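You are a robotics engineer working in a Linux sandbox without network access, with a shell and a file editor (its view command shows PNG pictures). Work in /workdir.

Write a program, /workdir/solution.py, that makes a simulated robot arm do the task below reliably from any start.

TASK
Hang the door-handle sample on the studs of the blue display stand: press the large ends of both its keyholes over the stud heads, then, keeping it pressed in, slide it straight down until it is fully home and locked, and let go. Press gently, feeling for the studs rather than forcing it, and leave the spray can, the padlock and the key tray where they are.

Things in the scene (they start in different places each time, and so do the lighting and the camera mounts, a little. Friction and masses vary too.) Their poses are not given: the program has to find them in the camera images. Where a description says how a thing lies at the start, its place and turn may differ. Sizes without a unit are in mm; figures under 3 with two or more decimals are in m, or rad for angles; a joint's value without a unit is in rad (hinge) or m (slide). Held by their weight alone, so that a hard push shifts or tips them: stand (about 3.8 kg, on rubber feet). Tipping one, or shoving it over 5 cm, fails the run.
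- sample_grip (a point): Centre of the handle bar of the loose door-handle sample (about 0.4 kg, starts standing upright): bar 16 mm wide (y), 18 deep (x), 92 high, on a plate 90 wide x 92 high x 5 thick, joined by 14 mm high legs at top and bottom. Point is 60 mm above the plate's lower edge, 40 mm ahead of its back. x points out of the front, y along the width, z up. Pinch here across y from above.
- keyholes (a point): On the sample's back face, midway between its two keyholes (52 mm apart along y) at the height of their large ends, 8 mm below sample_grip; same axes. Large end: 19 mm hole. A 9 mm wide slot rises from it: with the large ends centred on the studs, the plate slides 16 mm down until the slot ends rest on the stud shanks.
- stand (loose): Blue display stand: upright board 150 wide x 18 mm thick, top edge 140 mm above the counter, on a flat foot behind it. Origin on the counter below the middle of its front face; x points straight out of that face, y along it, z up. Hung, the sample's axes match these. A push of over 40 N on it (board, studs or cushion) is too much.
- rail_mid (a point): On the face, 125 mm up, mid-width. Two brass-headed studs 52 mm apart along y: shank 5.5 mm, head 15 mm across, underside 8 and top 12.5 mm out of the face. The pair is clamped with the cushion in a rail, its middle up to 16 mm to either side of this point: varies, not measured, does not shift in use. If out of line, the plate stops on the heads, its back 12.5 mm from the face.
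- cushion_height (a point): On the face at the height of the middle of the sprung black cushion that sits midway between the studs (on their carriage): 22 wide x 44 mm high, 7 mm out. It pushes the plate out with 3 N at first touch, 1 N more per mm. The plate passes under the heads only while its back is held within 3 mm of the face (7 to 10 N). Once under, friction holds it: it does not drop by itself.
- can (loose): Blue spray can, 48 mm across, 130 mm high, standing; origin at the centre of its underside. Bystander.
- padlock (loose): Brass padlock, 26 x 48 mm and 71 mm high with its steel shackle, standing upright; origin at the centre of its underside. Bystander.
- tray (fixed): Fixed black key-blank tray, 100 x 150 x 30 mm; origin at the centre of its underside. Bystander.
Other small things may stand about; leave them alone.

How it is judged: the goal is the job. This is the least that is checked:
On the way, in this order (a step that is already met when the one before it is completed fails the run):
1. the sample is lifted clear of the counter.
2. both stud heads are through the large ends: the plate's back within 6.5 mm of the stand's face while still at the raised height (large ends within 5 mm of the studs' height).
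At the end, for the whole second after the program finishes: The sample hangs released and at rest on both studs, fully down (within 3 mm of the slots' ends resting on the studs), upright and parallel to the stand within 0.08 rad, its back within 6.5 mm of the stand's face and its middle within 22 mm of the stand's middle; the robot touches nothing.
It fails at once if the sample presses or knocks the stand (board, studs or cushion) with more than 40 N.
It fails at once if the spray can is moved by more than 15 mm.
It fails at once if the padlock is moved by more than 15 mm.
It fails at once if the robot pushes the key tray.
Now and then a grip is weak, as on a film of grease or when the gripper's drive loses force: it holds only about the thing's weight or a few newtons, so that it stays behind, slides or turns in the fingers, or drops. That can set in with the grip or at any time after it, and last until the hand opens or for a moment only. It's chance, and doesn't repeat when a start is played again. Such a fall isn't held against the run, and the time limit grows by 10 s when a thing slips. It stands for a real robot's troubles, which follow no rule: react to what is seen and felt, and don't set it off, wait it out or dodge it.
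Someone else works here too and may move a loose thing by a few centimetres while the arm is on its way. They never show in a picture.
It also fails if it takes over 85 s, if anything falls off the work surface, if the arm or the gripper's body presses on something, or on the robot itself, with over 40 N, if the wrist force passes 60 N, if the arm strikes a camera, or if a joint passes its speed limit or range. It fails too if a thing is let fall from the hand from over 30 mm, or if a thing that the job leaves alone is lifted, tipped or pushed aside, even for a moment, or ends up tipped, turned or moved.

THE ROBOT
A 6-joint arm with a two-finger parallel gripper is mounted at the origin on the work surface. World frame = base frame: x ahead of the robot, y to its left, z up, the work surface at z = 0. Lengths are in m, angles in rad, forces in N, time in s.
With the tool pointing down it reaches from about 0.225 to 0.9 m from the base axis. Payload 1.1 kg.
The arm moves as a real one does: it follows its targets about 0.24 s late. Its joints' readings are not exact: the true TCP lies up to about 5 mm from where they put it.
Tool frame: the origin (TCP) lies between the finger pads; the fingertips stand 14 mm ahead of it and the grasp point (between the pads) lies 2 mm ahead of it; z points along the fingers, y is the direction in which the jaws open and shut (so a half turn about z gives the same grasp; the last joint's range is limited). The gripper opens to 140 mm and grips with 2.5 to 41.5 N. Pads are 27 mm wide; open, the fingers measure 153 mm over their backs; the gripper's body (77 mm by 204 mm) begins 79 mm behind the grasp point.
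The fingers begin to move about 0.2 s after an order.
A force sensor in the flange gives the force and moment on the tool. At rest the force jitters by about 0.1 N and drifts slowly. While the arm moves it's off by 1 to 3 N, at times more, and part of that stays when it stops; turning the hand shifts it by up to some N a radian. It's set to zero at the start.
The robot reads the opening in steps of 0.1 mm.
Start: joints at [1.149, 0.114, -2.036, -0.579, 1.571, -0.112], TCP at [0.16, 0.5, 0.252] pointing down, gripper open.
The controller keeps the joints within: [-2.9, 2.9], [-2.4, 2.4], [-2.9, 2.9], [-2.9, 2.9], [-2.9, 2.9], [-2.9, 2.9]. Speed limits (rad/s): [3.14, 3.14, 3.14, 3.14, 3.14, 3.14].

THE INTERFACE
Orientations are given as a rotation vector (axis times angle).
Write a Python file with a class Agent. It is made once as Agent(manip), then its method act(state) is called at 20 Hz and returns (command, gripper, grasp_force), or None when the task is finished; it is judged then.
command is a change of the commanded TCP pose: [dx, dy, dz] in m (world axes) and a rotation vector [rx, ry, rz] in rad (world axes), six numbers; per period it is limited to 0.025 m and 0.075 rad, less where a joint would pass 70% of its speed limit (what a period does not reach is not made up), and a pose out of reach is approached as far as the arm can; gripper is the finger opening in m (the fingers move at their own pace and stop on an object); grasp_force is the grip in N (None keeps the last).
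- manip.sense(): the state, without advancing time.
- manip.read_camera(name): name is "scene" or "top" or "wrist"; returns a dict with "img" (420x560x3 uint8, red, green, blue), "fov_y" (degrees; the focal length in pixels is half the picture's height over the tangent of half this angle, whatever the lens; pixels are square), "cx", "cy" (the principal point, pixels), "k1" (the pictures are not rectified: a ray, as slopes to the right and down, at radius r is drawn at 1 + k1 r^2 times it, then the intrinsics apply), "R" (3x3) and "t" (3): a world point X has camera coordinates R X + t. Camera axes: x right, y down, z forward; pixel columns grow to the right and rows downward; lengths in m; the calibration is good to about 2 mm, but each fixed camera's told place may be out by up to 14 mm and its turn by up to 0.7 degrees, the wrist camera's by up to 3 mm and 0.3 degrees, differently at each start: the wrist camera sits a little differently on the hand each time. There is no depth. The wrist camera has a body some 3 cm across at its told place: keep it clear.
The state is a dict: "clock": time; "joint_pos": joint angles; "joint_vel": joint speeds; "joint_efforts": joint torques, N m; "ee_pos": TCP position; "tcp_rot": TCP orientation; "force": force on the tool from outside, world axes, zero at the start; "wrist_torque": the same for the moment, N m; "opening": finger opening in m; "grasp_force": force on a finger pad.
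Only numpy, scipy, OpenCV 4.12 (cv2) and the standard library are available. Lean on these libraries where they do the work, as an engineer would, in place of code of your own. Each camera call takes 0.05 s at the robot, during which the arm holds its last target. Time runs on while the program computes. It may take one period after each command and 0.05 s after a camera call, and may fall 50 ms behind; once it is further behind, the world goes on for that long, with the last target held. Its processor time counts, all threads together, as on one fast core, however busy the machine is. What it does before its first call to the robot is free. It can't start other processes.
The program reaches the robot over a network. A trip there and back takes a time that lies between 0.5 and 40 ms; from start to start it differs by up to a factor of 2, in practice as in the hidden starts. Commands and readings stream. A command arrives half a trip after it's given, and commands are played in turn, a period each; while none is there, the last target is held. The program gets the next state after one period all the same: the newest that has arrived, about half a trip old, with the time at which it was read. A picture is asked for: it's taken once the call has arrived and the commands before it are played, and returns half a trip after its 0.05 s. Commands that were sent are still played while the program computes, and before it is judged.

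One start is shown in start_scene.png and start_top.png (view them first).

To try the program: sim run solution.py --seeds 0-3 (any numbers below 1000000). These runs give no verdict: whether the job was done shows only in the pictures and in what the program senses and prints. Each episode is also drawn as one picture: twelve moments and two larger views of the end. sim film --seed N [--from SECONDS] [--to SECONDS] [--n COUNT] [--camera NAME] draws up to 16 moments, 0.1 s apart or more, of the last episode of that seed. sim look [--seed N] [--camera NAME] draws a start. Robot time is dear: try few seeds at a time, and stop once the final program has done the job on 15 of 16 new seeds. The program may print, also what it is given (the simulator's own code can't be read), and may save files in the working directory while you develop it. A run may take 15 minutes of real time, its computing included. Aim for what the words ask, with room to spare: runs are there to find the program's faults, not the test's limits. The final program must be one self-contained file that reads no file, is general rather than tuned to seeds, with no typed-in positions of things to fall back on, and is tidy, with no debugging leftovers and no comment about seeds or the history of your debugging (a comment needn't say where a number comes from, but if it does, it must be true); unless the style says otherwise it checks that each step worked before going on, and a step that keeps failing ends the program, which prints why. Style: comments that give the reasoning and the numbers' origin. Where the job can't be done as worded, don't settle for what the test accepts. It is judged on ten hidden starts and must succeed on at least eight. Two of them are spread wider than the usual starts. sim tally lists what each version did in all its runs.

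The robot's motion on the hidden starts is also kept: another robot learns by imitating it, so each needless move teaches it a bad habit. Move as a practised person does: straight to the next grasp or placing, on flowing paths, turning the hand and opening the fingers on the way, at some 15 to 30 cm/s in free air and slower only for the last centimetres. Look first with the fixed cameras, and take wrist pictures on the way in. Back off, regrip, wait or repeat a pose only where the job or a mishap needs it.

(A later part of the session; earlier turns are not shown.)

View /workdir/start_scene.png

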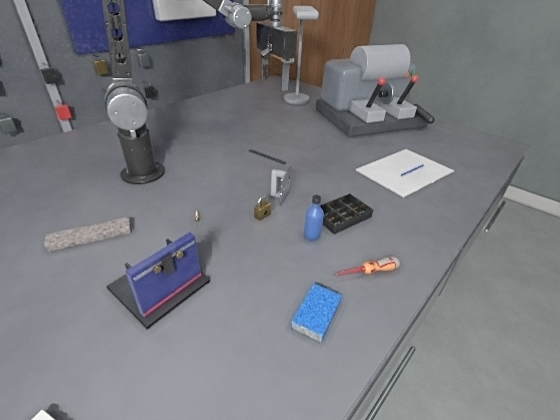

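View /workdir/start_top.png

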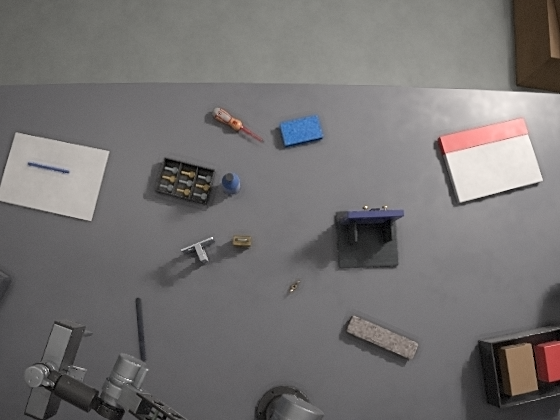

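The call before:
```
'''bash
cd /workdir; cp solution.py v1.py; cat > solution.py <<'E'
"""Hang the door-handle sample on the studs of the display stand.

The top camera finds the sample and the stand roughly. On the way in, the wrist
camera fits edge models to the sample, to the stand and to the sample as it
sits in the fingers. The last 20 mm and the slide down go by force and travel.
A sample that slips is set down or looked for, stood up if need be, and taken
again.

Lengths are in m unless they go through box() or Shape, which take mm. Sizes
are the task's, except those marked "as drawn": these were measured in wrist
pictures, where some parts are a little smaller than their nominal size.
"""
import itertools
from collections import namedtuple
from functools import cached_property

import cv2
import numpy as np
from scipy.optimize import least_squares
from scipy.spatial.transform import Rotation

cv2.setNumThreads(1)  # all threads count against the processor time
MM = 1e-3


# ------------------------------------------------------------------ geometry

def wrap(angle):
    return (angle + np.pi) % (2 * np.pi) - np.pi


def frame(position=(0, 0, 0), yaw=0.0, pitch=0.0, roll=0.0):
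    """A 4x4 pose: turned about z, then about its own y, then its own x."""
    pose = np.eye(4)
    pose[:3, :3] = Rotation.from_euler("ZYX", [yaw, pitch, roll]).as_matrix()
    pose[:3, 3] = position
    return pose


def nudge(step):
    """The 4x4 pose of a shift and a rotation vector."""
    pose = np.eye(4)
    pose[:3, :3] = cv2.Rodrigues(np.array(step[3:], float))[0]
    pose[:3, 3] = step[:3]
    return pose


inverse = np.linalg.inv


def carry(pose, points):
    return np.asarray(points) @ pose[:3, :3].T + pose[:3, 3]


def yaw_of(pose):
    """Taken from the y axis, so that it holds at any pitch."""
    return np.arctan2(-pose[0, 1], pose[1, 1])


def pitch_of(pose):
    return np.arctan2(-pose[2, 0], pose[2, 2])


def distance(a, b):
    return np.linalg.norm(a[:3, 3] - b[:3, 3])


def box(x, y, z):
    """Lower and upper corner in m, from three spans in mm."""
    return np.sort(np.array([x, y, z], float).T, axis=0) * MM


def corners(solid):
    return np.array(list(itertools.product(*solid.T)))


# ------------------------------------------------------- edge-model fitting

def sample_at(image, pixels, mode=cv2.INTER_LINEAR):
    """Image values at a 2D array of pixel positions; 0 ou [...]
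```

```text

seed 2: ran (46.86 s)
  peaks (forces smoothed over 0.04 s; joint_speed as a share of its limit): {'wrist_N': 15.95, 'joint_speed': 0.58}; upsets: ['sample was moved 19 mm at 3.2 s']
  printed:
    8.8 s: the sample has shifted out of place in the fingers
    19.8 s: the sample has shifted out of place in the fingers
    29.8 s: the sample has shifted out of place in the fingers
    ID 3ad3318b
seed 2 drawn, picture: /workdir/pics/film_38_2.png
1 run
    data/run2_1.pkl
      0.0 mount [-0.9  -0.43 -0.32 -0.    0.   -0.  ] True
      0.0 top [ 642.17  221.25    0.   -150.      0.      0.  ] [ 440.64 -281.4     0.    -15.8     0.      0.  ]
      0.0 >> pick
      2.675 sample [ 622.07  215.     -0.18 -150.56    0.      0.  ] [493.34 280.84 206.31]
      2.975 sample [ 623.17  215.4    -0.37 -150.66    0.      0.  ] [532.73 254.53 201.35]
      3.5417 sample None [589.25 201.14 175.77]
      3.95 sample None [591.79 197.83 131.26]
      4.2167 sample None [591.88 199.07 158.21]
      4.4333 sample [ 640.49  207.02    0.05 -150.45    0.      0.  ] [592.6  199.24 184.49]
      4.5333 sample [ 640.39  207.15   -0.14 -150.53    0.      0.  ] [592.35 199.17 188.88]
      4.7917 sample [ 640.64  207.16   -0.2  -150.5     0.      0.  ] [592.97 198.77 188.31]
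      5.05 sample [ 640.04  207.33   -0.36 -150.39    0.      0.  ] [598.34 195.96 154.17]
      5.9583 closed 0.0158 41.5073
      5.9583 >> bring
      6.4583 held None
      6.9167 held [-0.35 -1.82 -0.85 -0.67  0.02 -0.  ]
      7.3833 held [-0.87 -2.43 -1.2  -1.97  0.49 -0.01]
      7.85 held None
      8.3083 held None
      8.6667 held None
      8.775 stand False [ 440.64 -281.4     0.    -15.8     0.      0.  ] 0.0 [ 25.85 159.73  92.12]
      8.775 >> recover/set_down
      9.075 set_down [-0.41 -1.56 -1.03 -1.32  0.21  0.01]
      9.4917 >> recover/set_down/lower
      12.1917 >> recover/set_down/lower/let_go
      12.4417 >> recover/back_out
      13.0917 >> recover/locate
      14.5917 locate [ 558.59 -165.51   -0.4   -11.46    0.      0.  ]
      14.5917 >> pick
      15.025 sample [ 559.08 -165.55   -0.29  -11.52    0.      0.  ] [ 593.32 -169.67  233.59]
      15.125 sample [ 558.97 -165.4    -0.48  -11.47    0.      0.  ] [ 593.56 -169.76  221.11]
      15.3833 sample [ 559.49 -165.4    -0.22  -11.53    0.      0.  ] [ 594.81 -171.18  189.55]
      15.6417 sample [ 559.68 -165.2    -0.29  -11.2     0.      0.  ] [ 595.05 -171.55  146.82]
      16.5 closed 0.0158 41.5028
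      16.5 >> bring
      17.0 held None
      17.4667 held [-0.7  -2.14 -1.   -1.4   1.24 -0.02]
      17.7333 held [-0.53 -1.68 -0.67 -1.16  1.18 -0.01]
      17.85 stand True [ 420.27 -285.3    -0.    -16.38    0.     -0.  ] 2.6554 [ 54.07 127.06 106.07]
      18.0 held None
      18.1083 stand True [ 420.46 -285.1     0.05  -16.26    0.     -0.  ] 2.5539 [ 43.81 114.77  92.42]
      18.2583 held None
      18.3667 stand True [ 420.2  -285.39   -0.22  -16.25    0.01   -0.  ] 2.7057 [39.27 78.66 84.47]
      18.7167 held [-0.72 -2.13 -0.9  -1.24  1.01 -0.01]
      18.825 stand True [ 419.36 -286.29   -1.51  -16.32   -0.      0.  ] 3.1934 [29.64 -3.98 68.01]
      19.175 held [-0.83 -2.33 -0.72 -1.56  1.28 -0.02]
      19.2917 stand True [ 419.62 -285.93   -1.03  -16.26   -0.      0.01] 2.9867 [22.17 -1.56  6.13]
      19.3417 held None
      19.4583 stand True [ 419.68 -285.81   -0.93  -16.28   -0.01    0.01] 2.9061 [23.11 -0.37  3.03]
      19.5083 held None
      19.625 stand True [ 419.69 -285.7    -0.93  -16.24   -0.01    0.02] 2.7925 [23.28  0.22  2.06]
      19.675 held None
      19.7833 stand True [ 419.59 -285.68   -0.72  -16.35   -0.      0.02] 2.9485 [23.32  0.41  1.53]
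      19.7833 >> recover
      20.0333 >> recover/set_down
      20.3333 set_down [-0.86 -2.35 -0.66 -1.57  1.13 -0.03]
      21.1917 >> recover/set_down/lower
      23.9917 >> recover/set_down/lower/let_go
      24.2417 >> recover/back_out
      24.8917 >> recover/locate
      26.3917 locate [ 546.18 -325.     -0.35  -12.72    0.      0.  ]
      26.3917 >> pick
      26.8167 sample [ 545.97 -325.25   -0.35  -12.34    0.      0.  ] [ 582.04 -329.75  234.03]
      26.9167 sample [ 546.4  -325.01   -0.41  -12.57    0.      0.  ] [ 582.08 -329.84  221.47]
      27.1833 sample [ 546.7  -324.86   -0.22  -12.75    0.      0.  ] [ 582.41 -331.69  189.35]
      27.4417 sample [ 547.06 -324.75   -0.3   -12.27    0.      0.  ] [ 582.41 -332.07  146.62]
      28.3 closed 0.0158 41.5072
      28.3 >> bring
      28.8 held None
      29.2583 held None
      29.6667 held None
      29.7833 stand False [ 419.59 -285.68   -0.72  -16.35   -0.      0.02] 2.9485 [ 61.54 -80.   102.37]
      29.7833 >> recover/set_down
      30.0833 set_down None
      30.5 >> recover/set_down/lower
      34.7 >> recover/set_down/lower/let_go
      34.95 >> recover/back_out
      35.6 >> recover/locate
      37.1 locate [ 461.73 -472.54   -0.4   -18.35    0.      0.  ]
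      37.1 >> pick
      37.5167 sample [ 461.63 -472.52   -0.39  -18.64    0.      0.  ] [ 498.03 -480.45  235.3 ]
      37.6167 sample [ 462.02 -472.47   -0.49  -18.22    0.      0.  ] [ 497.75 -480.63  222.  ]
      37.875 sample [ 462.31 -472.33   -0.22  -18.52    0.      0.  ] [ 497.13 -482.78  189.74]
      38.1333 sample [ 462.78 -472.04   -0.07  -17.8     0.      0.  ] [ 496.99 -483.19  146.92]
      39.0 closed 0.0158 41.5063
      39.0 >> bring
      39.45 held None
      39.9167 held None
      40.175 held [-0.44 -1.05 -0.38 -0.77  0.95 -0.01]
      40.2833 stand True [ 420.02 -287.79    0.02  -16.3    -0.     -0.  ] 3.6437 [  54.38 -136.12  110.22]
      40.4333 held None
      40.5417 stand True [ 419.78 -287.64   -0.38  -16.34    0.05    0.  ] 3.8254 [  30.29 -107.4    99.92]
      40.6917 held None
      40.8083 stand True [ 419.59 -286.89   -1.04  -16.35    0.05    0.  ] 3.7094 [ 27.12 -60.38  90.38]
      41.1583 held [-0.64 -2.06 -1.25 -1.46  1.32 -0.02]
      41.275 stand True [ 419.45 -285.68   -2.09  -16.3     0.     -0.01] 2.9409 [29.37  6.36 53.99]
      41.625 held [-0.78 -2.42 -0.92 -1.78  1.38 -0.02]
      41.7417 stand True [ 419.41 -285.64   -2.17  -16.33   -0.     -0.  ] 2.9593 [23.52  2.12  4.3 ]
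      41.7917 held [-0.79 -2.4  -0.93 -1.74  1.36 -0.02]
      41.9 stand True [ 419.39 -285.62   -2.22  -16.34   -0.     -0.  ] 2.96 [23.74  0.91  2.97]
      41.9 >> hang/press
      43.3 >> hang/slide
      44.5 home [  4.49  -0.85 -16.04] 16.8134 [ 5.39  3.02 13.67]
      44.5 >> release/let_go
      44.75 >> release
      45.5 hung [ 0.   -0.73 -4.08  0.03  0.    0.  ] 1.0
      45.5 >> 

seed 6: ran (24.36 s)
  peaks (forces smoothed over 0.04 s; joint_speed as a share of its limit): {'wrist_N': 14.85, 'joint_speed': 0.44}
  printed:
    7.0 s: the sample has shifted out of place in the fingers
    ID 63f0d11e
seed 6 drawn, picture: /workdir/pics/film_39_6.png
1 run
    data/run6_1.pkl
      0.0 mount [ 1.33  0.1  -2.25 -0.    0.    0.  ] True
      0.0 top [470.39 293.92   0.   -50.     0.     0.  ] [ 526.74 -123.02    0.     -4.58    0.      0.  ]
      0.0 >> pick
      1.5917 sample [472.43 304.08  -0.39 -51.84   0.     0.  ] [386.47 341.48 210.05]
      1.8917 sample [473.07 303.55  -0.32 -51.95   0.     0.  ] [438.78 306.21 200.79]
      2.1583 sample [473.42 303.22  -0.14 -52.     0.     0.  ] [484.01 281.75 185.57]
      2.4167 sample [473.63 303.04   0.03 -51.73   0.     0.  ] [498.5  275.21 150.52]
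      3.3333 closed 0.0158 41.4985
      3.3333 >> bring
      3.7833 held [-0.2  -1.83 -0.96 -0.66  0.75  0.01]
      4.25 held None
      4.7083 held None
      5.1667 held [-0.38 -1.78 -0.76 -0.33  0.95  0.  ]
      5.4333 held [-0.46 -2.11 -0.67 -0.6   0.58 -0.  ]
      5.55 stand True [ 522.53 -115.82   -0.9    -4.69    0.03    0.01] 15.159 [ 24.26 115.04  92.16]
      5.7 held [-0.35 -1.75 -0.64 -0.31  0.8  -0.  ]
      5.8083 stand True [ 522.65 -115.83   -0.85   -4.64    0.02    0.01] 14.9361 [31.72 88.71 89.65]
      6.1583 held None
      6.275 stand True [ 522.52 -115.94   -0.99   -4.7     0.03    0.02] 15.0067 [30.69  6.66 76.64]
      6.625 held None
      6.7417 stand True [ 522.41 -115.94   -1.11   -4.7     0.04    0.02] 14.967 [23.3  -1.72 10.14]
      6.8417 held None
      6.9583 stand True [ 522.38 -115.9    -1.14   -4.73    0.05    0.03] 14.9354 [23.63  0.16  2.86]
      6.9583 >> recover
      7.2083 >> recover/set_down
      7.5083 set_down [ -0.12  -0.38 -19.89   0.52   5.78   0.05]
      8.3167 >> recover/set_down/lower
      11.8667 >> recover/set_down/lower/let_go
      12.1167 >> recover/back_out
      12.7667 >> recover/locate
      14.2667 locate [ 635.63 -220.69   -0.24  -12.24    0.      0.  ]
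      14.2667 >> pick
      14.7 sample [ 635.73 -220.66   -0.25  -12.27    0.      0.  ] [ 661.74 -223.5   234.69]
      14.8 sample [ 635.98 -220.87   -0.29  -12.03    0.      0.  ] [ 664.06 -224.5   221.98]
      15.0583 sample [ 636.19 -220.81    0.01  -11.95    0.      0.  ] [ 670.54 -227.32  189.54]
      15.3167 sample [ 636.59 -220.77   -0.13  -12.02    0.      0.  ] [ 671.7  -227.82  146.92]
      16.1833 closed 0.0158 41.5003
      16.1833 >> bring
      16.6833 held [-0.29 -1.54 -0.44 -0.23  0.48 -0.  ]
      17.15 held [-0.21 -1.54 -0.63 -0.19  0.61 -0.  ]
      17.4583 held [-0.29 -1.46 -0.39 -0.18  0.43 -0.  ]
      17.575 stand True [ 522.41 -117.64   -0.06   -4.88    0.01   -0.  ] 16.0582 [  51.42 -111.55  106.97]
      17.725 held [-0.27 -1.4  -0.42 -0.08  0.41 -0.  ]
      17.8417 stand True [ 522.12 -117.05   -0.24   -4.74    0.01   -0.  ] 15.5369 [  29.3  -106.17   90.11]
      17.9917 held [-0.24 -1.44 -0.43 -0.11  0.45 -0.  ]
      18.1083 stand True [ 521.94 -116.79   -0.49   -4.73    0.01   -0.01] 15.3775 [ 27.38 -68.83  83.78]
      18.4583 held [-0.11 -1.3  -0.33  0.12  0.43  0.  ]
      18.5667 stand True [ 521.71 -116.25   -1.17   -4.69   -0.02    0.  ] 15.1096 [29.9   4.87 60.82]
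      18.9167 held [ 0.01 -1.56 -0.68 -0.26  1.1  -0.  ]
      19.0333 stand True [ 521.67 -116.22   -1.21   -4.71   -0.01    0.01] 15.1182 [23.38  2.65  4.56]
      19.1333 held [-0.21 -1.37 -0.33 -0.05  0.42 -0.  ]
      19.25 stand True [ 521.64 -116.17   -1.25   -4.73   -0.01    0.02] 15.1039 [23.93  0.92  2.47]
      19.25 >> hang/press
      20.75 >> hang/slide
      22.05 home [  4.99  -0.59 -16.14] 17.0453 [ 4.98  2.04 14.57]
      22.05 >> release/let_go
      22.3 >> release
      23.0 hung [ 0.   -0.66 -3.65 -0.08  0.    0.  ] 0.8889
      23.0 >> 

seed 8: ran (22.22 s)
  peaks (forces smoothed over 0.04 s; joint_speed as a share of its limit): {'wrist_N': 18.42, 'joint_speed': 0.4}; upsets: ['sample was moved 16 mm at 1.7 s']
  printed:
    4.6 s: the sample has shifted out of place in the fingers
    ID 7c4795eb
seed 8 drawn, picture: /workdir/pics/film_40_8.png
1 run
    data/run8_1.pkl
      0.0 mount [ 0.32 -1.69 -1.1  -0.    0.   -0.  ] True
      0.0 top [423.95 285.43   0.   -35.     0.     0.  ] [ 552.41 -203.4     0.     10.61    0.      0.  ]
      0.0 >> pick
      1.2333 sample [420.5  293.93  -0.06 -35.3    0.     0.  ] [316.82 375.61 220.17]
      1.5333 sample [420.8  293.71  -0.27 -35.34   0.     0.  ] [368.54 333.66 208.39]
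      2.0 sample [430.38 306.55  -0.38 -35.6    0.     0.  ] [446.49 276.57 174.22]
      2.1 sample [430.5  306.76  -0.36 -35.73   0.     0.  ] [452.57 272.88 163.04]
      2.3583 sample [430.64 306.96  -0.26 -35.58   0.     0.  ] [453.14 274.26 130.87]
      3.2167 closed 0.0158 41.4932
      3.2167 >> bring
      3.6667 held None
      4.1333 held None
      4.6 held None
      4.6 >> recover/set_down
      4.9667 set_down None
      5.2333 >> recover/set_down/lower
      9.4333 >> recover/set_down/lower/let_go
      9.6833 >> recover/back_out
      10.3333 >> recover/locate
      11.8333 locate [500.58  18.76  -0.27 -23.73   0.     0.  ]
      11.8333 >> pick
      12.25 sample [500.69  18.63  -0.14 -23.73   0.     0.  ] [533.45   6.82 234.98]
      12.35 sample [500.96  18.56  -0.36 -23.65   0.     0.  ] [533.64   6.81 222.63]
      12.6083 sample [501.34  19.02   0.08 -23.64   0.     0.  ] [534.59   6.13 190.3 ]
      12.8667 sample [501.64  19.05   0.03 -23.58   0.     0.  ] [534.92   5.86 147.31]
      13.6833 closed 0.0158 41.4969
      13.6833 >> bring
      14.1333 held [-0.8  -2.27 -0.72 -1.37  1.34 -0.02]
      14.6 held None
      14.8667 held None
      14.975 stand False [ 552.41 -203.4     0.     10.61    0.      0.  ] 0.0 [  3.73 182.68 104.65]
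      15.125 held [-0.7  -1.61 -0.7  -0.74  0.93 -0.01]
      15.2333 stand False [ 552.41 -203.4     0.     10.61    0.      0.  ] 0.0 [ 20.11 137.73  95.78]
      15.3833 held [-0.73 -1.55 -0.52 -0.81  0.76 -0.01]
      15.4917 stand True [ 547.01 -198.42   -1.12   11.77    0.05    0.  ] 11.234 [ 34.35 101.26  90.47]
      15.6417 held None
      15.75 stand True [ 546.88 -198.74   -1.41   11.66    0.06    0.  ] 11.623 [36.19 91.5  91.02]
      16.1 held [-0.51 -2.06 -0.76 -0.95  1.12 -0.01]
      16.2167 stand True [ 546.78 -199.17   -1.77   11.63    0.06    0.01] 11.8469 [31.   10.77 80.22]
      16.5667 held [-0.75 -1.86 -0.71 -0.9   0.94 -0.01]
      16.6833 stand True [ 546.93 -198.62   -1.2    11.61    0.09    0.01] 11.6404 [23.71 -3.69 15.61]
      16.8833 held [-0.92 -2.16 -0.53 -1.21  0.89 -0.01]
      17.0 stand True [ 546.99 -198.35   -0.92   11.61    0.11    0.01] 11.5401 [23.48 -0.48  3.  ]
      17.0 >> hang/press
      18.55 >> hang/slide
      19.9 home [  3.02  -1.6  -17.03] 17.8978 [ 5.93  4.22 14.04]
      19.9 >> release/let_go
      20.15 >> release
      20.85 hung [ 0.   -1.62 -4.21 -0.13  0.    0.  ] 1.0
      20.85 >> 
/workdir/go.py:2: SyntaxWarning: invalid escape sequence '\['
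  seeds=sys.argv[1]; skip=sys.argv[2] if len(sys.argv)>2 else 'press \[|slide \[|feel \['; extra=open(sys.argv[3]).read() if len(sys.argv)>3 else ''
/workdir/go.py:2: SyntaxWarning: invalid escape sequence '\['
  seeds=sys.argv[1]; skip=sys.argv[2] if len(sys.argv)>2 else 'press \[|slide \[|feel \['; extra=open(sys.argv[3]).read() if len(sys.argv)>3 else ''
/workdir/go.py:2: SyntaxWarning: invalid escape sequence '\['
  seeds=sys.argv[1]; skip=sys.argv[2] if len(sys.argv)>2 else 'press \[|slide \[|feel \['; extra=open(sys.argv[3]).read() if len(sys.argv)>3 else ''
```

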